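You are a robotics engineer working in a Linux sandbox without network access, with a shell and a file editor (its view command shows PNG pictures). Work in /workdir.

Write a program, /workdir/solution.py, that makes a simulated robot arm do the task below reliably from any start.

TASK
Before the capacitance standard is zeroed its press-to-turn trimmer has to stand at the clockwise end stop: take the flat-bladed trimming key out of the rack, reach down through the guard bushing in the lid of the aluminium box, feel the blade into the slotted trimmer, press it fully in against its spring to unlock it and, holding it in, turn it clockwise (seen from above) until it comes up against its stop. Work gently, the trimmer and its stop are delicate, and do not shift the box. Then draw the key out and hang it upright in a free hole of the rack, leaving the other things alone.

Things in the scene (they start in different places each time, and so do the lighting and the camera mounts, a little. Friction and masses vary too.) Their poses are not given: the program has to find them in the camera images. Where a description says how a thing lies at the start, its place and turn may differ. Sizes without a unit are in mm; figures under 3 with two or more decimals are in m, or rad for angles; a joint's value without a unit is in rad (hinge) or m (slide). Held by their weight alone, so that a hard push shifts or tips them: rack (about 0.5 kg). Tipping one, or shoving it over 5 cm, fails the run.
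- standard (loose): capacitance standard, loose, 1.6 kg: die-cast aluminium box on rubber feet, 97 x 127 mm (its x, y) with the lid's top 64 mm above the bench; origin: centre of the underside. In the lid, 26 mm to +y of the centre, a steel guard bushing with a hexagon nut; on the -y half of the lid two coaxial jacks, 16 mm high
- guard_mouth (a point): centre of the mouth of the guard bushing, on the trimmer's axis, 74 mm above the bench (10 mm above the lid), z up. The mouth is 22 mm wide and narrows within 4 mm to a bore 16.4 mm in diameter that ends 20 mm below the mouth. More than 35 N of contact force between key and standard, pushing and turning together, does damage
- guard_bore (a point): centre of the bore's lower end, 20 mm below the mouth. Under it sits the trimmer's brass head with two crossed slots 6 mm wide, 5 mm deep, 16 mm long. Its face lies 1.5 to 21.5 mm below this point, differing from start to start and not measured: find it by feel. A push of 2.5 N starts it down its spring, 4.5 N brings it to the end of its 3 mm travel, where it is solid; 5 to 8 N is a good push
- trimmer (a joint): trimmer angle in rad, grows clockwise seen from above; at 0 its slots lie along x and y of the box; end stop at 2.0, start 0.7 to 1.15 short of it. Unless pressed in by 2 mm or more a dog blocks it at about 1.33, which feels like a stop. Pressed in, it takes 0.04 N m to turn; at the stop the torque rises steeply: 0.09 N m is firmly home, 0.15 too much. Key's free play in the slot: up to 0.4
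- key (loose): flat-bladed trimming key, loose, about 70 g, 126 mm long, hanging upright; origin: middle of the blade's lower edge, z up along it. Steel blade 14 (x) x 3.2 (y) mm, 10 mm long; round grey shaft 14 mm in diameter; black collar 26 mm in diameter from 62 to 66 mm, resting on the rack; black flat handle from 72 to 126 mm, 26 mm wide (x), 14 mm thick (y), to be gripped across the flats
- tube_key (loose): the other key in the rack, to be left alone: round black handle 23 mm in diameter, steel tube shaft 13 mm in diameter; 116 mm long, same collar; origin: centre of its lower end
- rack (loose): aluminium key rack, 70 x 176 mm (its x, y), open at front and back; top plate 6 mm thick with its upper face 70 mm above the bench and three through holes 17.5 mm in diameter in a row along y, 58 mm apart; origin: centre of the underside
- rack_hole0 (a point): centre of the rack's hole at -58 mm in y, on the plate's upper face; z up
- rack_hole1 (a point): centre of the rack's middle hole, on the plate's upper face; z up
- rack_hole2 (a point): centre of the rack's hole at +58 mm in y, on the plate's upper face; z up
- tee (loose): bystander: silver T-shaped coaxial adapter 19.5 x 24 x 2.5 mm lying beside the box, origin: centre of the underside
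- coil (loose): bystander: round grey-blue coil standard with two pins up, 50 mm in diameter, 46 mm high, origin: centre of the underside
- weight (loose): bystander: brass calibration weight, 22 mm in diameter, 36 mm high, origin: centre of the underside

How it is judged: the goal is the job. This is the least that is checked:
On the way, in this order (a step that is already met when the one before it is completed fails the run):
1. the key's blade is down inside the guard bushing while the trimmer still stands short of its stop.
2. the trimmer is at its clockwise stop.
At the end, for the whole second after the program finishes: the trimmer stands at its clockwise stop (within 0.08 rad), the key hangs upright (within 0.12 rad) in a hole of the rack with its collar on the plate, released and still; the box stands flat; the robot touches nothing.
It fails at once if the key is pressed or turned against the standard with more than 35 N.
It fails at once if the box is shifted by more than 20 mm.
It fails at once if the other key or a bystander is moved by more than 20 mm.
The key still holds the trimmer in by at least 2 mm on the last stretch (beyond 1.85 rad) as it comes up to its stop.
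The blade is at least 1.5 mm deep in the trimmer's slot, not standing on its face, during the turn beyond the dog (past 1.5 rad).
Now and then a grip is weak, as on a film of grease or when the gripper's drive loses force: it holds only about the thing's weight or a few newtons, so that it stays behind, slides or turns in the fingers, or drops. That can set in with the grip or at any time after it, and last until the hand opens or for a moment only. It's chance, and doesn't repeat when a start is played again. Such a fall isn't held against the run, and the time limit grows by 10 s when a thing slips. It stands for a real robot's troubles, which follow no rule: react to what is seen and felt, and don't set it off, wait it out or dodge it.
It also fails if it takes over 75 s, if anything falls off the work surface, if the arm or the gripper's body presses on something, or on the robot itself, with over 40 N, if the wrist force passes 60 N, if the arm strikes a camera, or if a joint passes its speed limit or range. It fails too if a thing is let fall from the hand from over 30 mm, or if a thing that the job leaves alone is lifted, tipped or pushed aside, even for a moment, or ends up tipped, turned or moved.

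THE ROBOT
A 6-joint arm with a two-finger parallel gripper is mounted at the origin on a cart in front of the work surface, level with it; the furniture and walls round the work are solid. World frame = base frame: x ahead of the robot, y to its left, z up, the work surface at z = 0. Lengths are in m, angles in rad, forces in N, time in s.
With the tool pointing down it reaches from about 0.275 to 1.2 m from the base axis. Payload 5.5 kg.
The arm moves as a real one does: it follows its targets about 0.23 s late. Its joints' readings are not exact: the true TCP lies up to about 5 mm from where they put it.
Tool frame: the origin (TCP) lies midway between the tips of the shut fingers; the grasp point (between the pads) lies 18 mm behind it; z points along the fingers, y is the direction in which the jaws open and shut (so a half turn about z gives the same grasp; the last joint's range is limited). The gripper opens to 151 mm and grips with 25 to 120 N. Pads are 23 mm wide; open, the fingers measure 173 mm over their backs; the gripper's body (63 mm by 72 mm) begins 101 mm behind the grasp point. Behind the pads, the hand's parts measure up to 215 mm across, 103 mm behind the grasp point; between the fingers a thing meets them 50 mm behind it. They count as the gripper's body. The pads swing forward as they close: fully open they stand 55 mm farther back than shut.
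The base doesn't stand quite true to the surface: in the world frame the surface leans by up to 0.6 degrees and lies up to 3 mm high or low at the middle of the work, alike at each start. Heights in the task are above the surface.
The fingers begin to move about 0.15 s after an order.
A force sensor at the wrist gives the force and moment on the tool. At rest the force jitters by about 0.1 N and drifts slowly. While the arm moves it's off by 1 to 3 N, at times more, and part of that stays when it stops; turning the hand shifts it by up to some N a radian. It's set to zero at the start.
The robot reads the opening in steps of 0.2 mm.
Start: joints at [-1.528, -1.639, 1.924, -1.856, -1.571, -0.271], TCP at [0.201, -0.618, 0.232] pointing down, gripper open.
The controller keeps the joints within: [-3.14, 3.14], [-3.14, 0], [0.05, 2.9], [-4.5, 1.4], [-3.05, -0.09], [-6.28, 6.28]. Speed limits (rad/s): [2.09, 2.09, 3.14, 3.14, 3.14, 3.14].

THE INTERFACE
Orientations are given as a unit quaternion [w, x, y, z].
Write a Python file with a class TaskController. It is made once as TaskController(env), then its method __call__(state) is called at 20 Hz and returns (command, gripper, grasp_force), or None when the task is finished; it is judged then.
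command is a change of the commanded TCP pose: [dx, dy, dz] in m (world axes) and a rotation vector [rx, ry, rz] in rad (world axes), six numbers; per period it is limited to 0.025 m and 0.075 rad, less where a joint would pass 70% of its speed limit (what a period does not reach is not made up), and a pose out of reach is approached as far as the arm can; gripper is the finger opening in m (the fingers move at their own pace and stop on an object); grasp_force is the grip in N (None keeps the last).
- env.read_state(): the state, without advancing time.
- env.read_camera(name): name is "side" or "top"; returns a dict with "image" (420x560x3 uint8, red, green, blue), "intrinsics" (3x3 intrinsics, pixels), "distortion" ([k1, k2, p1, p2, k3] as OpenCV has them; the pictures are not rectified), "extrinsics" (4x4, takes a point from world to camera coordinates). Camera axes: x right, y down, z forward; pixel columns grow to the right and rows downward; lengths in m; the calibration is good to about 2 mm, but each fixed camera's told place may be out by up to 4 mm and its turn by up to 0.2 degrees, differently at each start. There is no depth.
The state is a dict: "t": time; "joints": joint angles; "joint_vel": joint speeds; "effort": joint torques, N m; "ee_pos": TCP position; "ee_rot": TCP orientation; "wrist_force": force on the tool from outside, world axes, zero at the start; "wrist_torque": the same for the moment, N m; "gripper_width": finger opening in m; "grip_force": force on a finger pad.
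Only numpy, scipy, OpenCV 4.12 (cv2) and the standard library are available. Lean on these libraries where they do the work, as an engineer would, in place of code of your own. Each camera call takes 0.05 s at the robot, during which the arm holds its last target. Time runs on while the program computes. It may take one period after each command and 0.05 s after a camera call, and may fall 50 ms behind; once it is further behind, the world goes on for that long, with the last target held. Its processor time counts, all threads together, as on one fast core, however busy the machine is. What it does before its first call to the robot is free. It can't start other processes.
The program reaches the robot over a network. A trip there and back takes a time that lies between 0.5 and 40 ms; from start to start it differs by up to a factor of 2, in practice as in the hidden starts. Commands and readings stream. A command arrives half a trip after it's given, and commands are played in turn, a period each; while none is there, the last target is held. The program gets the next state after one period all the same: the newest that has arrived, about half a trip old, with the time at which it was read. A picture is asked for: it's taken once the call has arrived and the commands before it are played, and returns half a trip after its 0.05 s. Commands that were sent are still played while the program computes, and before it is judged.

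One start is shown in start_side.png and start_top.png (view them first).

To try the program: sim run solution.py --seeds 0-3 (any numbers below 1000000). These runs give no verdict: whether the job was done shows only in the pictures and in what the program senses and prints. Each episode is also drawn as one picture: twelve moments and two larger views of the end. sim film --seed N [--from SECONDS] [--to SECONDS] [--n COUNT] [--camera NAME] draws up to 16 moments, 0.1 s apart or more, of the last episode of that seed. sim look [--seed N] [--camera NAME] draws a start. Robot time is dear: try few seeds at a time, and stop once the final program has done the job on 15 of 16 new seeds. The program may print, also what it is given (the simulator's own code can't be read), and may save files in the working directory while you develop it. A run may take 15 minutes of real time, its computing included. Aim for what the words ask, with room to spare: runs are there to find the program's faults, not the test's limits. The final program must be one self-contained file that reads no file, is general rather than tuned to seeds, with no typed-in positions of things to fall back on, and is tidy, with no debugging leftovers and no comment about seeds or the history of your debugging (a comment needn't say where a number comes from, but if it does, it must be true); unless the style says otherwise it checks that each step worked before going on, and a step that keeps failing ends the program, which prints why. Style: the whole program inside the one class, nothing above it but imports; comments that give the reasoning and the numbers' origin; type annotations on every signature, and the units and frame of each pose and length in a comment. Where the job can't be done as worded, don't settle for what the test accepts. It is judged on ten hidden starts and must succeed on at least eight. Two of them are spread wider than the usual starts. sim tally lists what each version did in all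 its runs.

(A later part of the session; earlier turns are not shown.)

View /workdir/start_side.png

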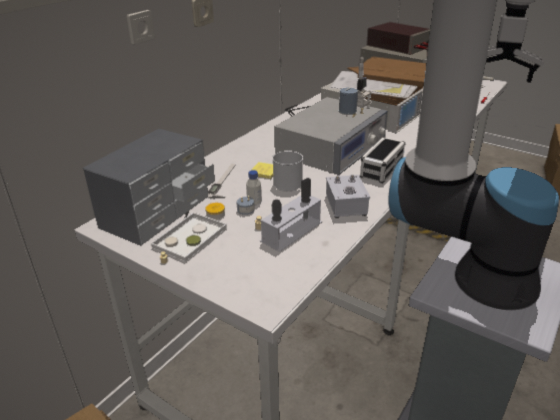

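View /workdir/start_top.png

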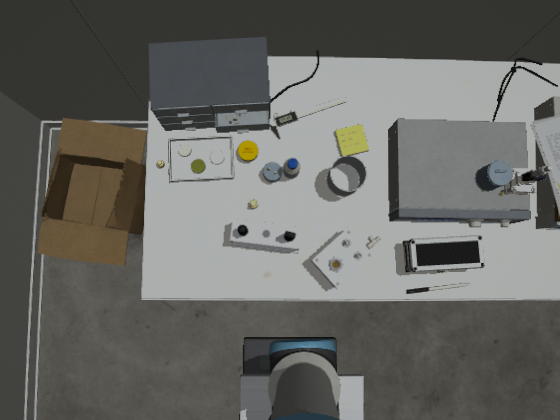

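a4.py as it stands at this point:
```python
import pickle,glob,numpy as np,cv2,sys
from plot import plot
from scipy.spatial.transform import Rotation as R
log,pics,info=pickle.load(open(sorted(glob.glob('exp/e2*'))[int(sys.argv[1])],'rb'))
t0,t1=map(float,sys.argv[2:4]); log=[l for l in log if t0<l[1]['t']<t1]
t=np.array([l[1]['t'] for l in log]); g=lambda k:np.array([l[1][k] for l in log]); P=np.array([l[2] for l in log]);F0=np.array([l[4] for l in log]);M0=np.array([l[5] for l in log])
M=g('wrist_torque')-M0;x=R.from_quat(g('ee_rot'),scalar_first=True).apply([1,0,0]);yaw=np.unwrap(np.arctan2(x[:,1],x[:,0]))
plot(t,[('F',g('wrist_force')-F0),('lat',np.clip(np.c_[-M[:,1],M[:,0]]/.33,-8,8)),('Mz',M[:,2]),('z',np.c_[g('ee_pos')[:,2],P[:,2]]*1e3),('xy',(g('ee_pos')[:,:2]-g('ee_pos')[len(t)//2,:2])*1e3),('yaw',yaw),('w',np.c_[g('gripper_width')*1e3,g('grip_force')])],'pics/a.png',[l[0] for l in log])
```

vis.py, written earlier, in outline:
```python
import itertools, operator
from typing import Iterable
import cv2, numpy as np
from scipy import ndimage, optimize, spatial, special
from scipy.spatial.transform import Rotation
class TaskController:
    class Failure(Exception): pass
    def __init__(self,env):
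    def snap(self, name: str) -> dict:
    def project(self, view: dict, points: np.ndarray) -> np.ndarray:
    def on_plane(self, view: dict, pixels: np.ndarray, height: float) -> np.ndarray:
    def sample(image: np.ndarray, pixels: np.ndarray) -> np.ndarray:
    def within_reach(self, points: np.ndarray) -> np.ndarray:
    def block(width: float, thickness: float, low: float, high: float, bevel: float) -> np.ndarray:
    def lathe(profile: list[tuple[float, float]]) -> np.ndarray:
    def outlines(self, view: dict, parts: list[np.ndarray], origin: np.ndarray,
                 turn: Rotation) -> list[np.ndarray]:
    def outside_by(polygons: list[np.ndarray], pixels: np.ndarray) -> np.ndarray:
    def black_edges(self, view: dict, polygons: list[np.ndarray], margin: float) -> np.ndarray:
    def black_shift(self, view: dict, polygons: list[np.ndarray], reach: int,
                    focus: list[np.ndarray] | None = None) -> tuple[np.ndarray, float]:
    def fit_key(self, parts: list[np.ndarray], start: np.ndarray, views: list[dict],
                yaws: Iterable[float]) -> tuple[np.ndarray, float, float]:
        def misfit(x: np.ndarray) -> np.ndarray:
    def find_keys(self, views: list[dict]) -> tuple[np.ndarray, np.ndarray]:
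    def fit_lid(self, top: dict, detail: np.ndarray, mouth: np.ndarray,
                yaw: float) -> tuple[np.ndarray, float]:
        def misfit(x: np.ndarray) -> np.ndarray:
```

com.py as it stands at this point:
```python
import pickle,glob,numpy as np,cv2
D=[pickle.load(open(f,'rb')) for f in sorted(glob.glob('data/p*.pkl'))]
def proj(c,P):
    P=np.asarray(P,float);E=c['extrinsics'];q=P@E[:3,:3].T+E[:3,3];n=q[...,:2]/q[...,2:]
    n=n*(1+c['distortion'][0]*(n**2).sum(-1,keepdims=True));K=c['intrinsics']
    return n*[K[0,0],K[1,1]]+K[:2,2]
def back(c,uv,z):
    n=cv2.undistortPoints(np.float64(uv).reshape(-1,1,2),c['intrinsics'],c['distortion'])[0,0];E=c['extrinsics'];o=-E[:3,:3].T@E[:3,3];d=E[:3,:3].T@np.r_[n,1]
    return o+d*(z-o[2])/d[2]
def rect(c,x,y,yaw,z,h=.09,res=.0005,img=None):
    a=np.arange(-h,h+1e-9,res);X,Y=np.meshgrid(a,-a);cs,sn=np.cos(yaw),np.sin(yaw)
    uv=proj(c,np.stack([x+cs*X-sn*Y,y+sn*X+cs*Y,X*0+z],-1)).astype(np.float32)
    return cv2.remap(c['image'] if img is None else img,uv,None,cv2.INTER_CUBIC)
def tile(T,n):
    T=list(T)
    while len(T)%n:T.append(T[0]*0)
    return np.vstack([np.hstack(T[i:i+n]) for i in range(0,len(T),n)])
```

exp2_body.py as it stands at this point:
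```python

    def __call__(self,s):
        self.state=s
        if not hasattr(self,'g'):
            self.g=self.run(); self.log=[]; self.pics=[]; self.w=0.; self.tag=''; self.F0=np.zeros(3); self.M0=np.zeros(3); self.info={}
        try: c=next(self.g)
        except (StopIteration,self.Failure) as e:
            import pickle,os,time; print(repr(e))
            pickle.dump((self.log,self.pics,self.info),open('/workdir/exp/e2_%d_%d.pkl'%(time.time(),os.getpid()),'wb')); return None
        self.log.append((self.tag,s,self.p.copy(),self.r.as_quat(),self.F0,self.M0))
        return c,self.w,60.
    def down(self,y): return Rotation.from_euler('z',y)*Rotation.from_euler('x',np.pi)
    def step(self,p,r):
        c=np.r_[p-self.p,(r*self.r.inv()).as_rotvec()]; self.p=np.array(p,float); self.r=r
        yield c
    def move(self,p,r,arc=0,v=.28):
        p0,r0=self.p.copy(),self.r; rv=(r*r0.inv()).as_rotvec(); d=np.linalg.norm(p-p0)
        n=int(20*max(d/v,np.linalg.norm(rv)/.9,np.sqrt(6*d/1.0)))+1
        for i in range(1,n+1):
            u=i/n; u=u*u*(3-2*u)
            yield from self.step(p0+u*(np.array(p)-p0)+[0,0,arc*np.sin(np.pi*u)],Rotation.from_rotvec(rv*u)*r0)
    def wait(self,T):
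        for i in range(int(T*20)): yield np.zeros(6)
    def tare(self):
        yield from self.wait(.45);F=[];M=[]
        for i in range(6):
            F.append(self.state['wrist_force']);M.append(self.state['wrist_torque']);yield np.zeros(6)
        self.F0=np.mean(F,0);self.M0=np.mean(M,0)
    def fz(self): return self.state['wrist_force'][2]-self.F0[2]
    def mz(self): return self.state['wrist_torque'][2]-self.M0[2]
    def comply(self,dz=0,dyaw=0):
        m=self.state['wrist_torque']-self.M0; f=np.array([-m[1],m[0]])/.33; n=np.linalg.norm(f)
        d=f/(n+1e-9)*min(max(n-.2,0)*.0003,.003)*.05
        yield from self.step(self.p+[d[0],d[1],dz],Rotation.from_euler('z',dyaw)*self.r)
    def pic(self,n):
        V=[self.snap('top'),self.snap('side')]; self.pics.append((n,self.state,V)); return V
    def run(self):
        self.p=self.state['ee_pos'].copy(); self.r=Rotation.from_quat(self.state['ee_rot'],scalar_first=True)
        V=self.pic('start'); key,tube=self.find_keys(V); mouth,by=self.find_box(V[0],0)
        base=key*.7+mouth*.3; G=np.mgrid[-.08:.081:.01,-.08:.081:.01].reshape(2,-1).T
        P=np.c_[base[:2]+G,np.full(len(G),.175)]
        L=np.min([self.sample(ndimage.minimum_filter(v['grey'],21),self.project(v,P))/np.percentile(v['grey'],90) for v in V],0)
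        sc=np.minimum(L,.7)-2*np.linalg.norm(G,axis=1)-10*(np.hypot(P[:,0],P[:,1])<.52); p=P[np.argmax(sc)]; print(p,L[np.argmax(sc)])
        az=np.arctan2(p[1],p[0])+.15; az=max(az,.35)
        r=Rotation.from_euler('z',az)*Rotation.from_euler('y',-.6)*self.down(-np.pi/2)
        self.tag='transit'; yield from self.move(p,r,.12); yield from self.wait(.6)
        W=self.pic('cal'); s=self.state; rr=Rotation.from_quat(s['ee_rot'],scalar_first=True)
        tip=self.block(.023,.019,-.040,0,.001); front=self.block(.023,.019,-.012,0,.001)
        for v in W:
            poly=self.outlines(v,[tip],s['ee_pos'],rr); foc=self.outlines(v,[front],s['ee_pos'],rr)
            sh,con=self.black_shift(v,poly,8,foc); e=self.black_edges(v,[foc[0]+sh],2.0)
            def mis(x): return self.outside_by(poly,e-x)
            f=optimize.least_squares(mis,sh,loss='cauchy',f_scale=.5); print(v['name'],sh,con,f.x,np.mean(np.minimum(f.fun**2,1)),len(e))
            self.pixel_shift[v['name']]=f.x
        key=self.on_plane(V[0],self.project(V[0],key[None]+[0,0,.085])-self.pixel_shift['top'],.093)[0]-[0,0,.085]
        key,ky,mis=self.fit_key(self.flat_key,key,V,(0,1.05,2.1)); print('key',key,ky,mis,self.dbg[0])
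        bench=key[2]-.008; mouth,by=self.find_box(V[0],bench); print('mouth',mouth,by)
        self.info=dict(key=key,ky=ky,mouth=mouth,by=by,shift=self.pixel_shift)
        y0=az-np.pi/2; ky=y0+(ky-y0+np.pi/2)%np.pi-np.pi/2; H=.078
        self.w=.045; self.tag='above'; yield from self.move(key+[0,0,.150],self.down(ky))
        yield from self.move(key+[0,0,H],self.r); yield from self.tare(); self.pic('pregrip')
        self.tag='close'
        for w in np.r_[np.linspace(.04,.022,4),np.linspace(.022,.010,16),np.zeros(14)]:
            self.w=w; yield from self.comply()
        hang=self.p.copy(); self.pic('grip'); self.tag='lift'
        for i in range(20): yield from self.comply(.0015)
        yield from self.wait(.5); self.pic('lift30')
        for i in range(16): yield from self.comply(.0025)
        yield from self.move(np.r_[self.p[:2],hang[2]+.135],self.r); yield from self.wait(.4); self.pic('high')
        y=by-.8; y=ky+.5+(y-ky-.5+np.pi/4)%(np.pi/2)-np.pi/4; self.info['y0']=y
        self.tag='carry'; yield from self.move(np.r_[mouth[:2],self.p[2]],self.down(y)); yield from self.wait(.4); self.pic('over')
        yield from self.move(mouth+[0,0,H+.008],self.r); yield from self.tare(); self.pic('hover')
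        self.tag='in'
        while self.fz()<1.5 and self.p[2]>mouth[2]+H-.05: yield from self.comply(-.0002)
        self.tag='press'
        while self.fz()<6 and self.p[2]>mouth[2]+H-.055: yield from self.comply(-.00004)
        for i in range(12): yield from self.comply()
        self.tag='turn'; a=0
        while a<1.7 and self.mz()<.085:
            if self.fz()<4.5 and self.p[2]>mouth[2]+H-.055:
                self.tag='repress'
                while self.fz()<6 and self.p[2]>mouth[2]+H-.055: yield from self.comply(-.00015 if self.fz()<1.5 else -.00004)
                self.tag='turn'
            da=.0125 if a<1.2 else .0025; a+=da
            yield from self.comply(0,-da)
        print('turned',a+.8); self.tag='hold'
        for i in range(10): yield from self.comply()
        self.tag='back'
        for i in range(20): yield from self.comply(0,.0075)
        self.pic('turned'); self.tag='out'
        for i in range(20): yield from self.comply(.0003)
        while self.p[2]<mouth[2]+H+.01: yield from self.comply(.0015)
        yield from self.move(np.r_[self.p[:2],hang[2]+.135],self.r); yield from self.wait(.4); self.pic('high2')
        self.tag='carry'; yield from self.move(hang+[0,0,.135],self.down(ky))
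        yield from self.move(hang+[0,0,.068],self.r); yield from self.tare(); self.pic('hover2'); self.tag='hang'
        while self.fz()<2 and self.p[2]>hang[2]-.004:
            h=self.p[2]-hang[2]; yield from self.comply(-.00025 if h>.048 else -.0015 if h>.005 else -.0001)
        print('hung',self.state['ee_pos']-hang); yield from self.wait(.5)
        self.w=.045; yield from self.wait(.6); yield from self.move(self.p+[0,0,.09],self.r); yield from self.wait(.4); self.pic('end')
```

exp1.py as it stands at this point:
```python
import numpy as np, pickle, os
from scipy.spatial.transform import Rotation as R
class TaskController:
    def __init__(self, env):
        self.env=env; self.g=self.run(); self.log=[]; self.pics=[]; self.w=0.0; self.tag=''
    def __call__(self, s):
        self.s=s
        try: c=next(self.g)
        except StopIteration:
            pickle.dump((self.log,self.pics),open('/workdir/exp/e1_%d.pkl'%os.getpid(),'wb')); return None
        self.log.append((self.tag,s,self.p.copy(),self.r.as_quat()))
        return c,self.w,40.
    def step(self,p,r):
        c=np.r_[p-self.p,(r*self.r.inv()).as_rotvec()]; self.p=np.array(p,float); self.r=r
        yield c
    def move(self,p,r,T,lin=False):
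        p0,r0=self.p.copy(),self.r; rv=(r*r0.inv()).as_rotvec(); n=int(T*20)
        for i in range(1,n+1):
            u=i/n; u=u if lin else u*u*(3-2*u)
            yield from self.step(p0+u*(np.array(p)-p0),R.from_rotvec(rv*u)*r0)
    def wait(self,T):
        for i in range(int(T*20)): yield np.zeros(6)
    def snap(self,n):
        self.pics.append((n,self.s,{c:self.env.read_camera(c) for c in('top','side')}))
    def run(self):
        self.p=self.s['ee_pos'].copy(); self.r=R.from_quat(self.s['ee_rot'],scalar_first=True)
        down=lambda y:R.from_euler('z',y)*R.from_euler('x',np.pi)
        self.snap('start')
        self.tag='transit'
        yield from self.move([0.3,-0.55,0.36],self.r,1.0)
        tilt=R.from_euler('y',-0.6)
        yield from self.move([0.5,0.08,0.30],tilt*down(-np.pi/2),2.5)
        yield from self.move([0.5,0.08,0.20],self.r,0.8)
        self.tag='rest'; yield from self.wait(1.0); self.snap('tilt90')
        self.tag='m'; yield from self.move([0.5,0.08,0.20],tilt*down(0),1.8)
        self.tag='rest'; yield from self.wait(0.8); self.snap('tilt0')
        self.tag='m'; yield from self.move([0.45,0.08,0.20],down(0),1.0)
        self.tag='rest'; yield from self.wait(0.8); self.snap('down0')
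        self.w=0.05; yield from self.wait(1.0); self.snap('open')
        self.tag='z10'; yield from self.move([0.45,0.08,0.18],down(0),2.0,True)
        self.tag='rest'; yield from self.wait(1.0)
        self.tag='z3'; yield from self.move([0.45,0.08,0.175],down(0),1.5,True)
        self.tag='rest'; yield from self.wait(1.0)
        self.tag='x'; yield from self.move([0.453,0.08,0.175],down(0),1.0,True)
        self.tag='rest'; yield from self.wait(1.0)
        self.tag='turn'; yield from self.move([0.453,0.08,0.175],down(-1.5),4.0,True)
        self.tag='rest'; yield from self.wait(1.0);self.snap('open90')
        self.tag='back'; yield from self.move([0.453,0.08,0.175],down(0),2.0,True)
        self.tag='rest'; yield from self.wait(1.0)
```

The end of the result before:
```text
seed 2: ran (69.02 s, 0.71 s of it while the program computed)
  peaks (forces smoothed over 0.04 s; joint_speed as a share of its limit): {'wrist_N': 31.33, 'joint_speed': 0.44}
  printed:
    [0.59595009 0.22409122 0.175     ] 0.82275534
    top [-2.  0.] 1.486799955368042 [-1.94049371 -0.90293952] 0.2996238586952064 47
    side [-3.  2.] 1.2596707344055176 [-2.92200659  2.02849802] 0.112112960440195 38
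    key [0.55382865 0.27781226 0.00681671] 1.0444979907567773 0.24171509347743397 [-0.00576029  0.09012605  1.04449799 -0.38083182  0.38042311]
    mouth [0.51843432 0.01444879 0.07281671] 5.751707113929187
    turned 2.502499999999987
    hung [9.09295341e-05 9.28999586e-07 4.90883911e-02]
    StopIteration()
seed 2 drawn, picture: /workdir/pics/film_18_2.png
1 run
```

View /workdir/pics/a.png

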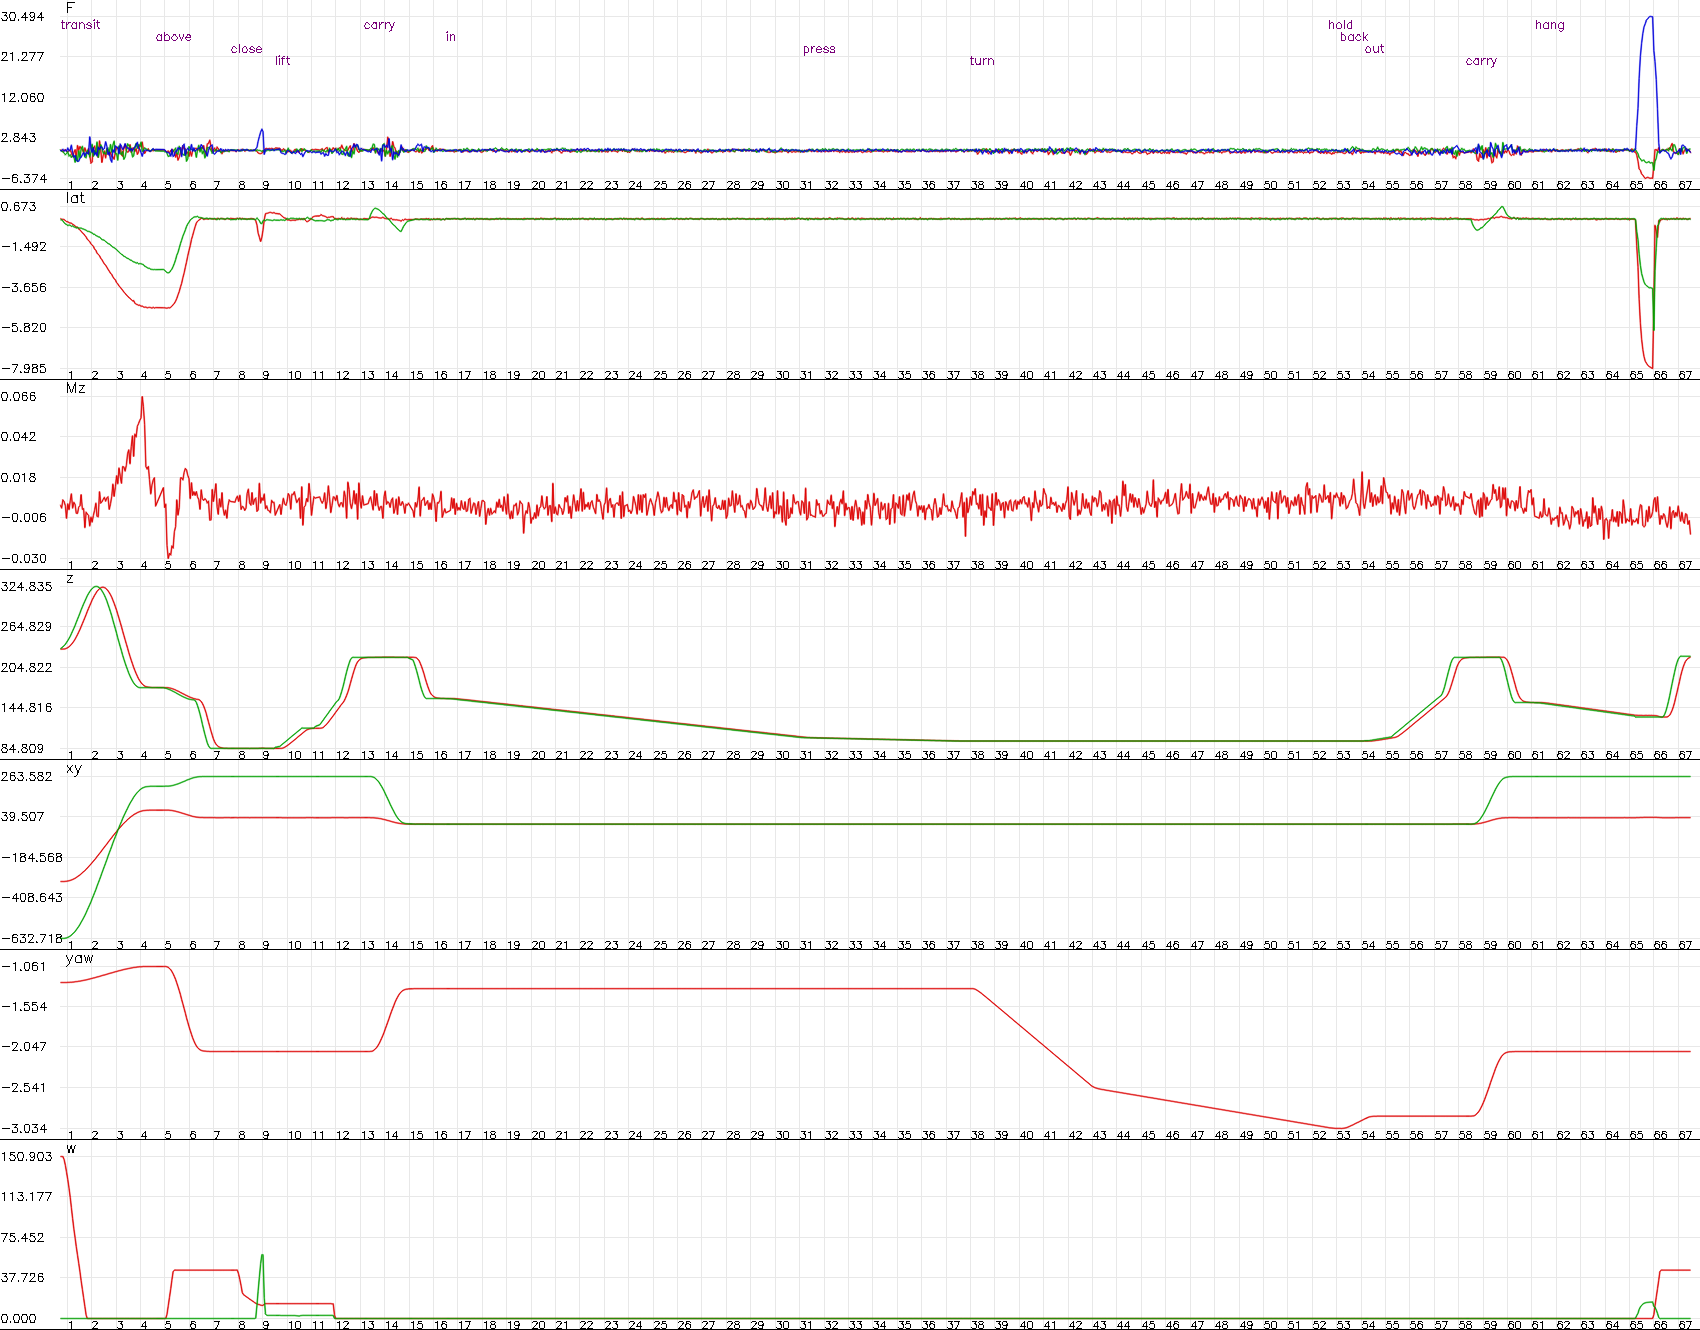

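```bash
cd /workdir; python3 a4.py -1 64 67; cp pics/a.png pics/b.png; python3 a4.py -1 7.3 12.3
```

View /workdir/pics/a.png

View /workdir/pics/b.png

View /workdir/pics/film_18_2.png

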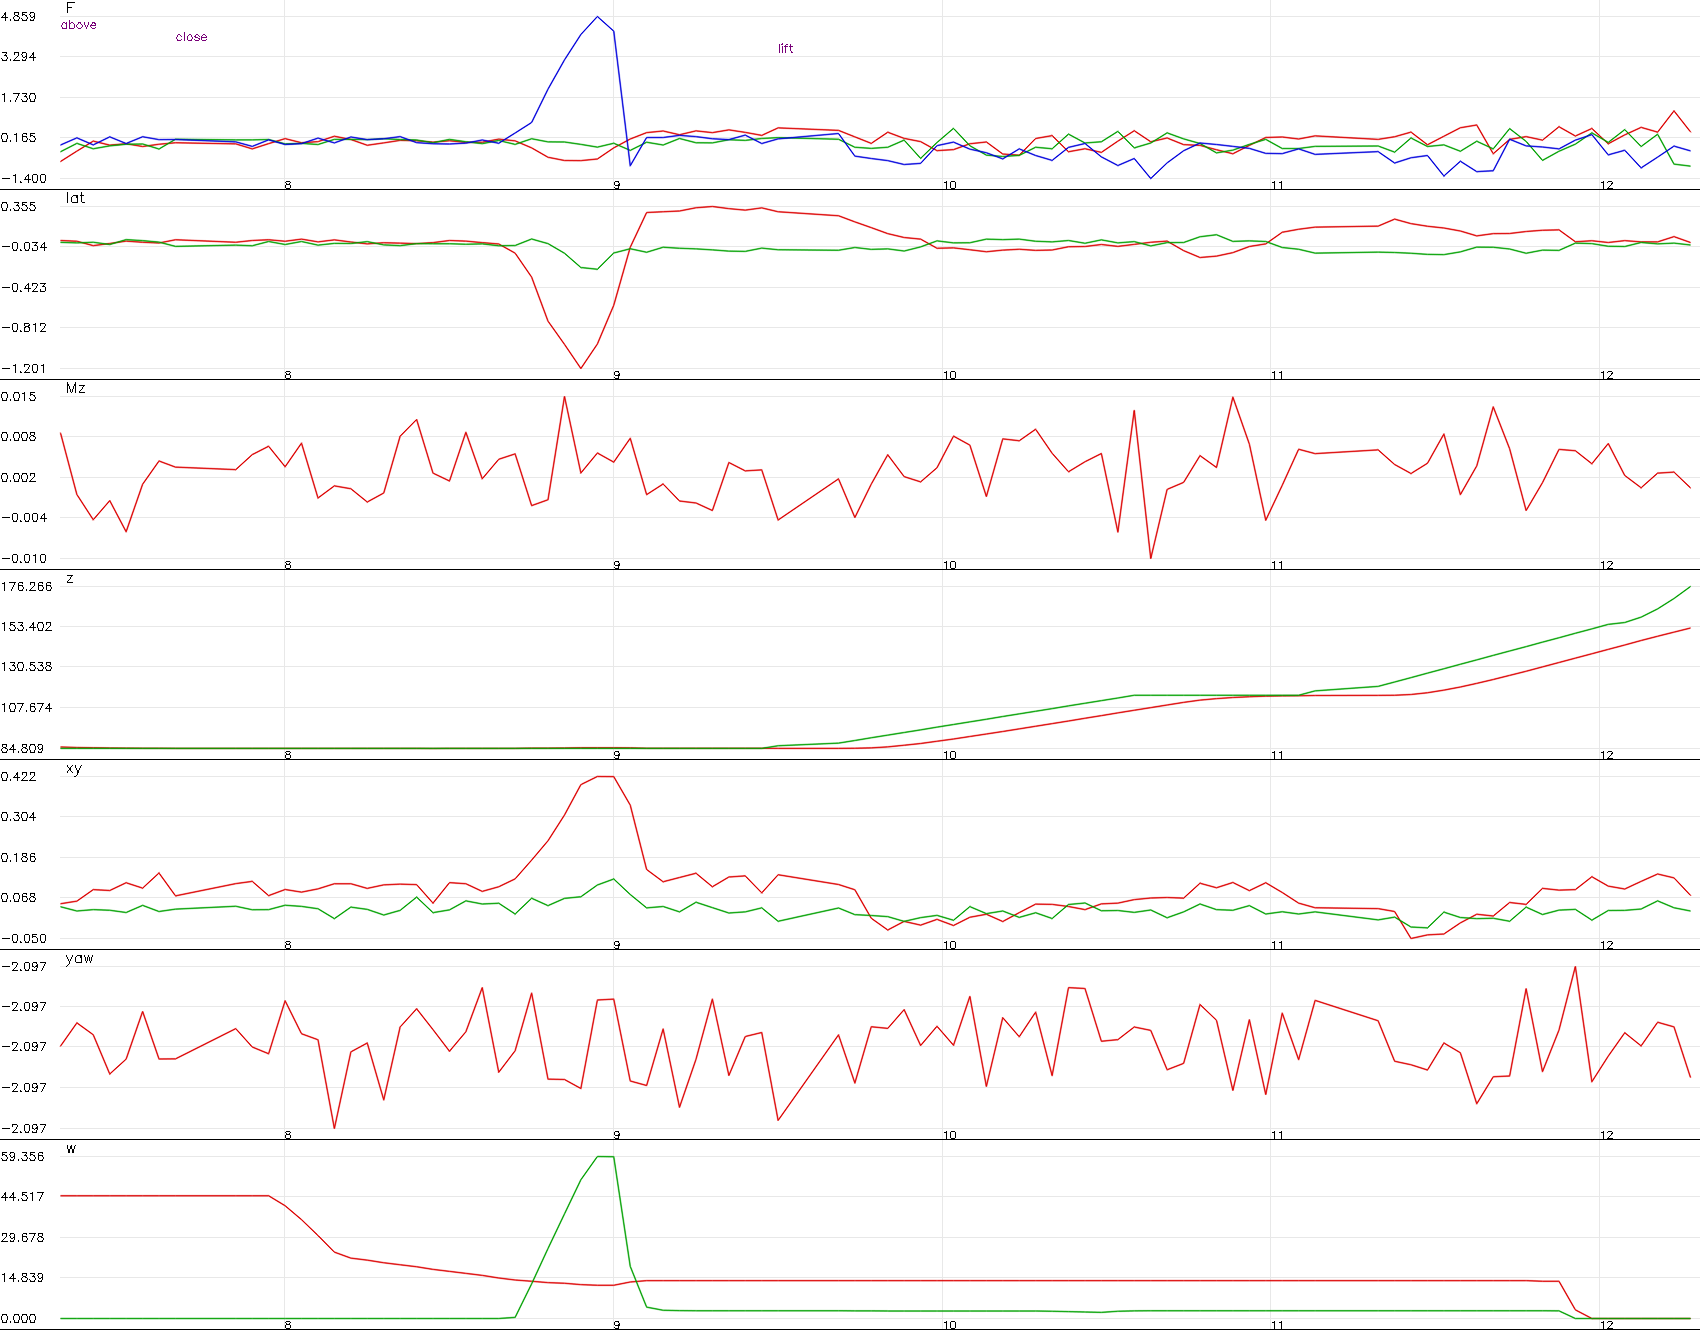

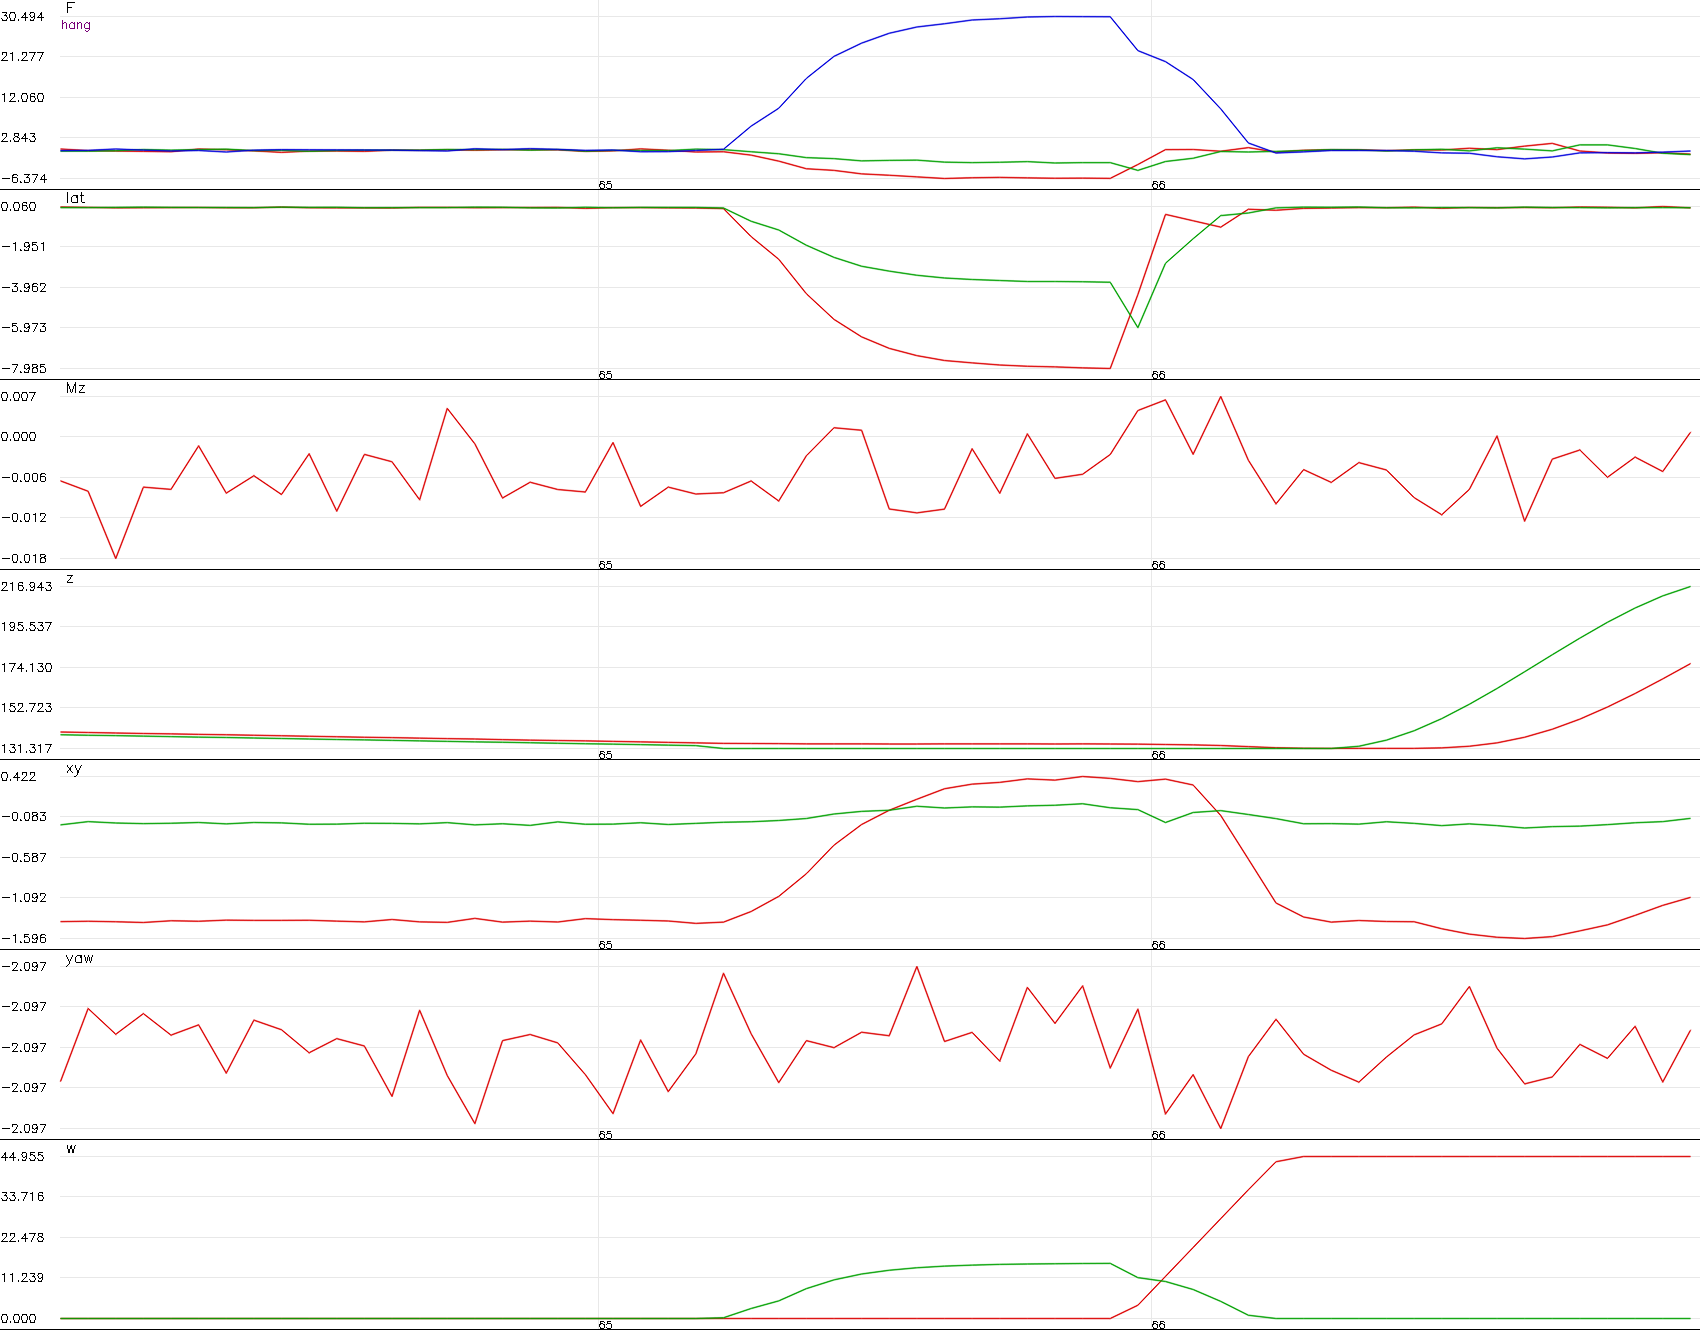

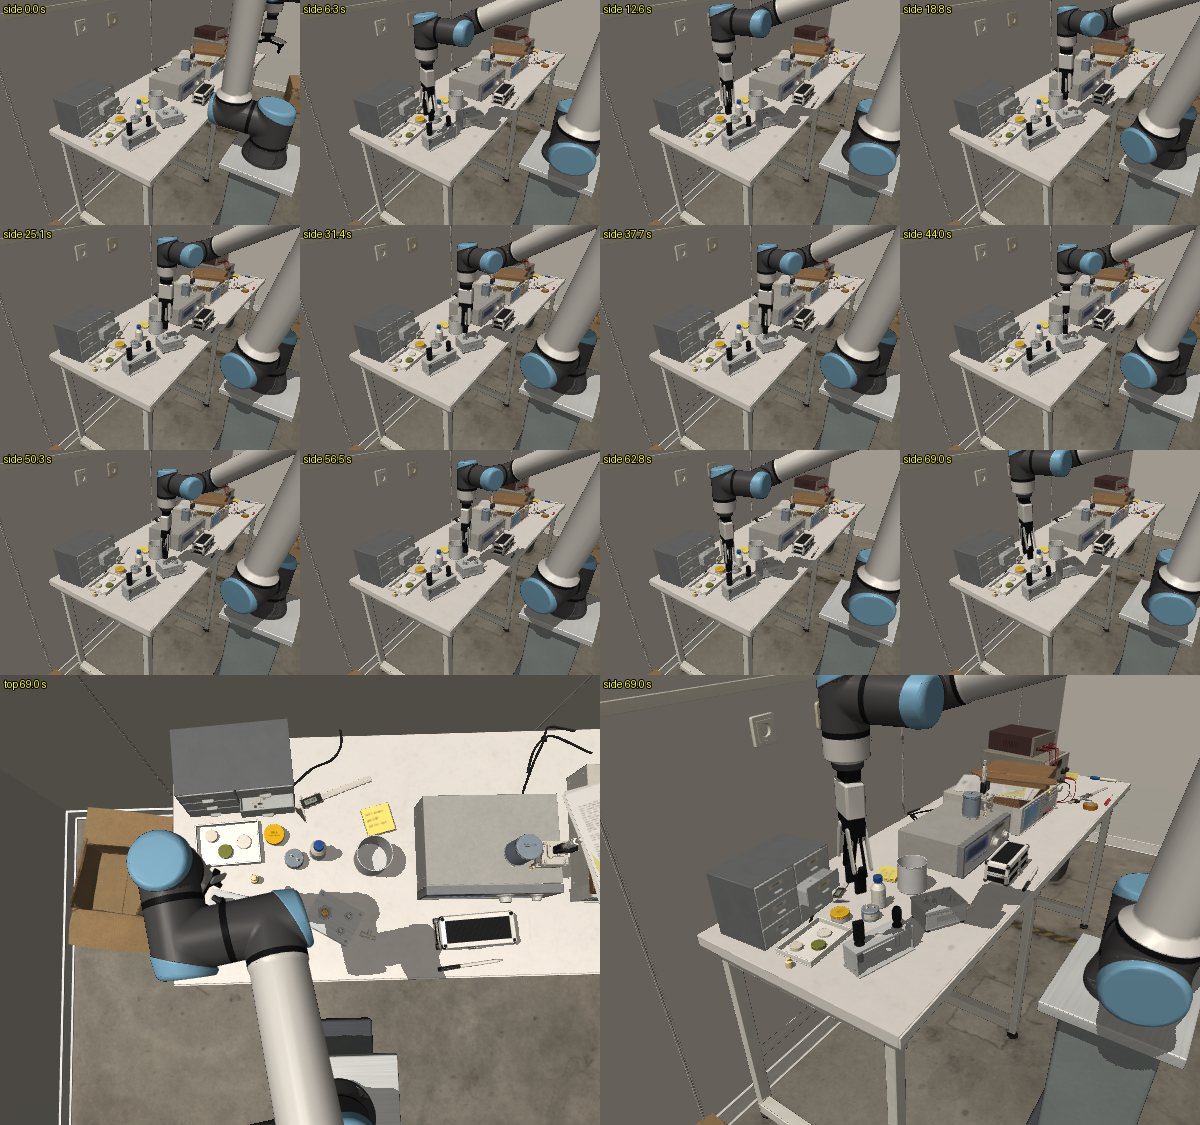

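```bash
cd /workdir; python3 - <<'E'
s=open('exp2_body.py').read()
s=s.replace("""        self.tag='close'
        for w in np.r_[np.linspace(.04,.022,4),np.linspace(.022,.010,16),np.zeros(14)]:
            self.w=w; yield from self.comply()
""","""        self.tag='close'
        for k in range(3):
            for w in np.r_[np.linspace(.03,.020,3),np.linspace(.020,.010,12),np.zeros(10)]:
                self.w=w; yield from self.comply()
            if self.state['grip_force']>20: break
            self.w=.04; yield from self.wait(.6)
""").replace("return c,self.w,60.","return c,self.w,40.")
s=s.replace("self.pic('high')\n","self.pic('high')\n        if self.state['gripper_width']<.005: return\n")
s=s.replace("da=.0125 if a<1.2 else .0025","da=.0125 if a<1.25 else .0025")
open('exp2_body.py','w').write(s)
E
cat head_v.py part_vision.py exp2_body.py > exp2.py; sim run exp2.py --seeds 2;python3 a4.py -1 0 80
```

View /workdir/pics/a.png

```text
seed 2: ran (64.14 s, 0.78 s of it while the program computed)
  peaks (forces smoothed over 0.04 s; joint_speed as a share of its limit): {'wrist_N': 7.31, 'joint_speed': 0.44}
  printed:
    [0.59595009 0.22409122 0.175     ] 0.82275534
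    top [-2.  0.] 1.4847557544708252 [-1.93186748 -0.9393364 ] 0.28413177728803424 46
    side [-3.  2.] 1.273773193359375 [-2.8528231   2.04134736] 0.1063923837682231 35
    key [0.55373958 0.27782627 0.00687408] 1.0463598693656568 0.24729277356178264 [ 0.00310855  0.08963269  1.04635987 -0.46351453  0.34760343]
    mouth [0.51833742 0.01447761 0.07287408] 5.751713983974884
    turned 2.3424999999999914
    hung [-7.97129928e-06 -2.90161165e-05  3.28275790e-04]
    StopIteration()
seed 2 drawn, picture: /workdir/pics/film_19_2.png
1 run
```

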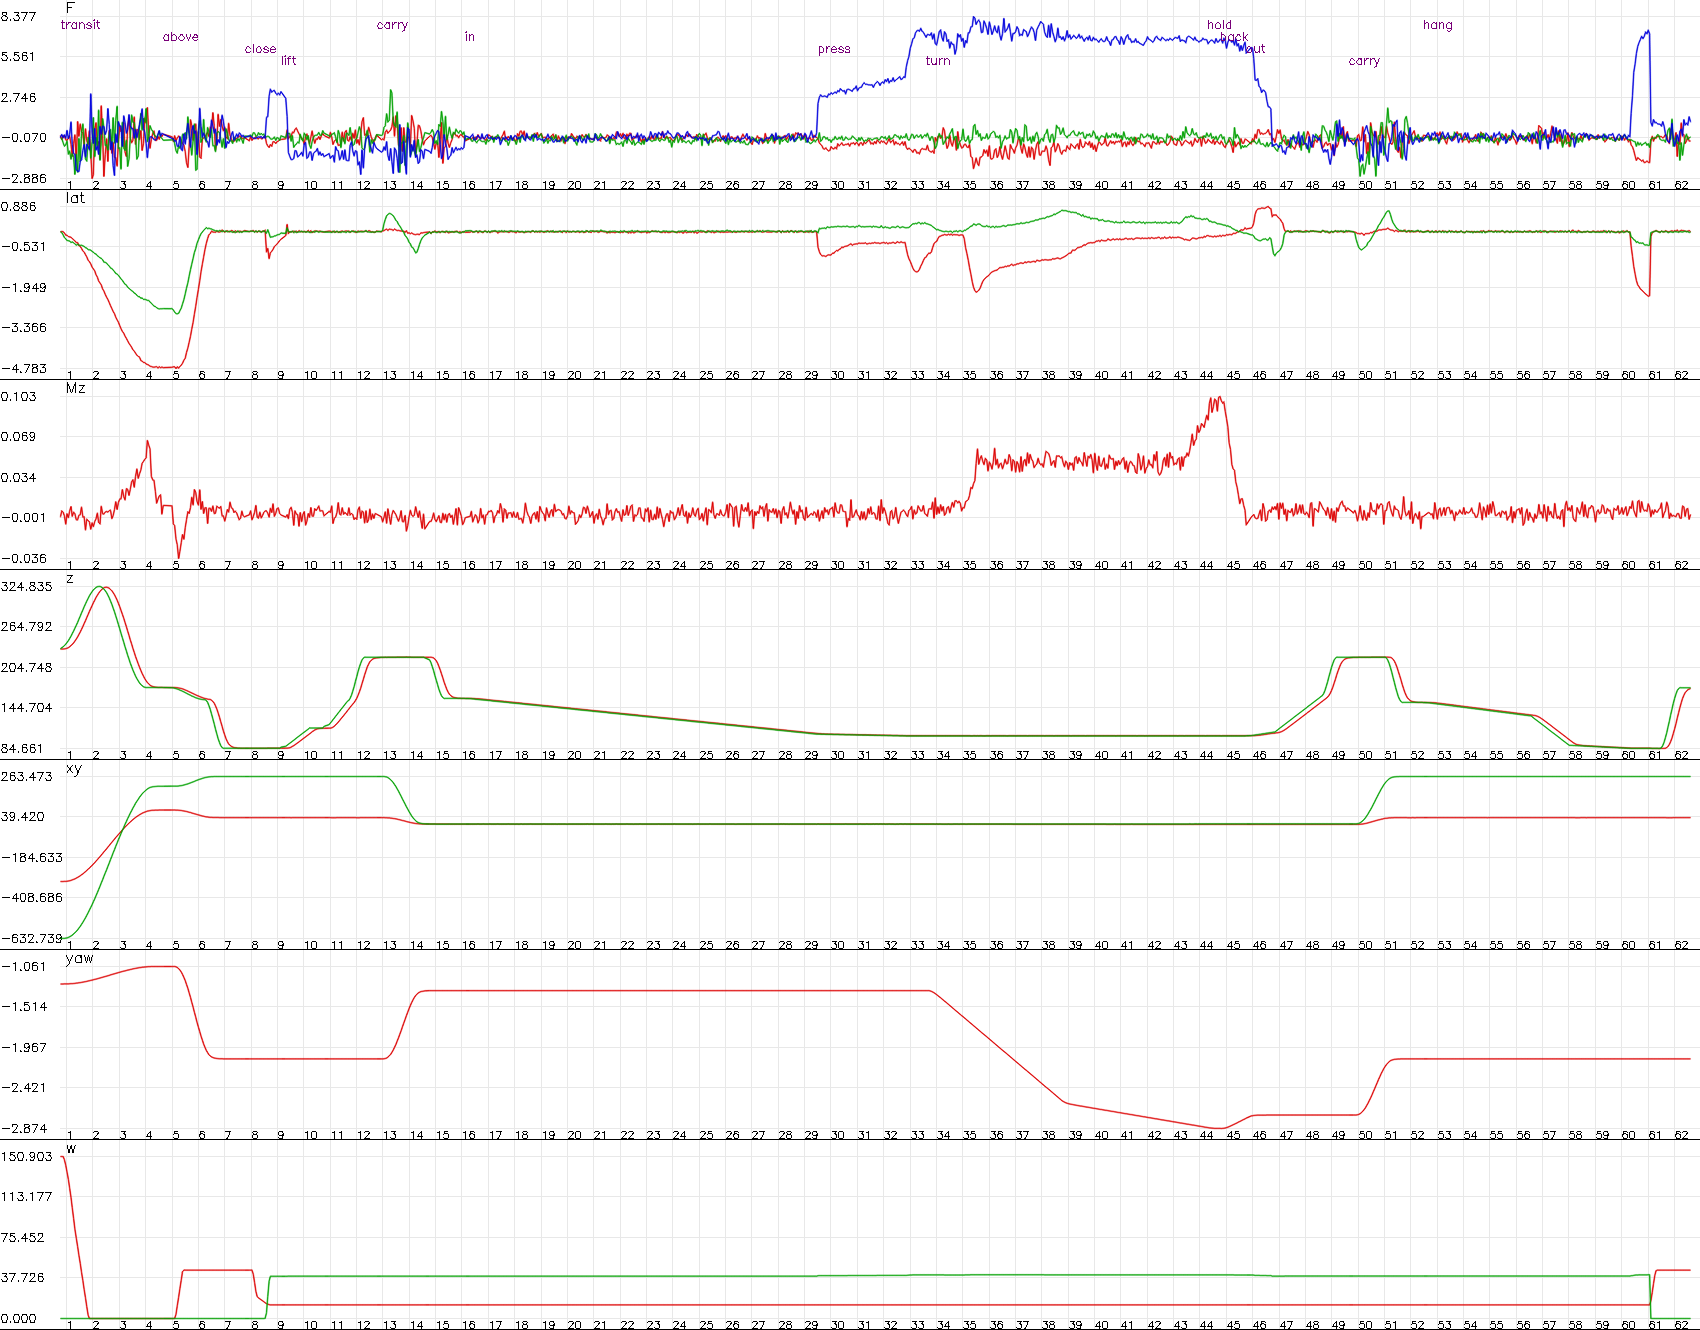

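```bash
cd /workdir; cat > a5.py <<'E'
import pickle,glob,numpy as np,cv2,sys
from scipy.spatial.transform import Rotation as R
from vis import TaskController as TC
from com import tile
T=[]
for f,names in zip(sorted(glob.glob('exp/e2*')),(('lift30',),('pregrip','grip','lift30','high','over','hover','turned','high2','hover2'))):
  log,pics,info=pickle.load(open(f,'rb'));c=TC(None);c.pixel_shift=info['shift']
  for n,s,V in pics:
    if n not in names: continue
    v=V[1];r=R.from_quat(s['ee_rot'],scalar_first=True);u=c.project(v,s['ee_pos']);x,y=np.int32(u)-[22,30];K=8
    im=cv2.resize(v['image'][y:y+75,x:x+45,::-1],None,fx=K,fy=K,interpolation=0);im=(255*(im/255)**.7).astype(np.uint8)
    for p in c.outlines(v,[c.flat_key[0],c.lathe([(.007,.01),(.007,.062)])],s['ee_pos']-[0,0,.078],r*R.from_euler('x',np.pi)):
        for q in p: cv2.circle(im,tuple(np.int32((q-[x,y]+.5)*K).tolist()),1,(0,0,255),-1)
    cv2.putText(im,n,(5,15),0,.6,(0,255,0));T.append(im)
cv2.imwrite('pics/a.png',tile(T,5))
T=[]
for n,s,V in pics:
  if n=='cal':
    for v in V:
        r=R.from_quat(s['ee_rot'],scalar_first=True);u=c.project(v,s['ee_pos']);x,y=np.int32(u)-[20,20];K=14
        im=cv2.resize(v['image'][y:y+41,x:x+41,::-1],None,fx=K,fy=K,interpolation=0);im=(255*(im/255)**.7).astype(np.uint8)
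        p=c.outlines(v,[c.block(.023,.019,-.025,0,.001)],s['ee_pos'],r)
        cv2.polylines(im,[np.int32((p[0]-[x,y]+.5)*K)],True,(0,255,0))
        for q in c.black_edges(v,p,2): cv2.circle(im,tuple(np.int32((q-[x,y]+.5)*K).tolist()),2,(0,0,255),-1)
        T.append(im)
cv2.imwrite('pics/b.png',tile(T,2))
E
cat head_v.py part_vision.py > vis.py; python3 a5.py
```

View /workdir/pics/a.png

View /workdir/pics/b.png

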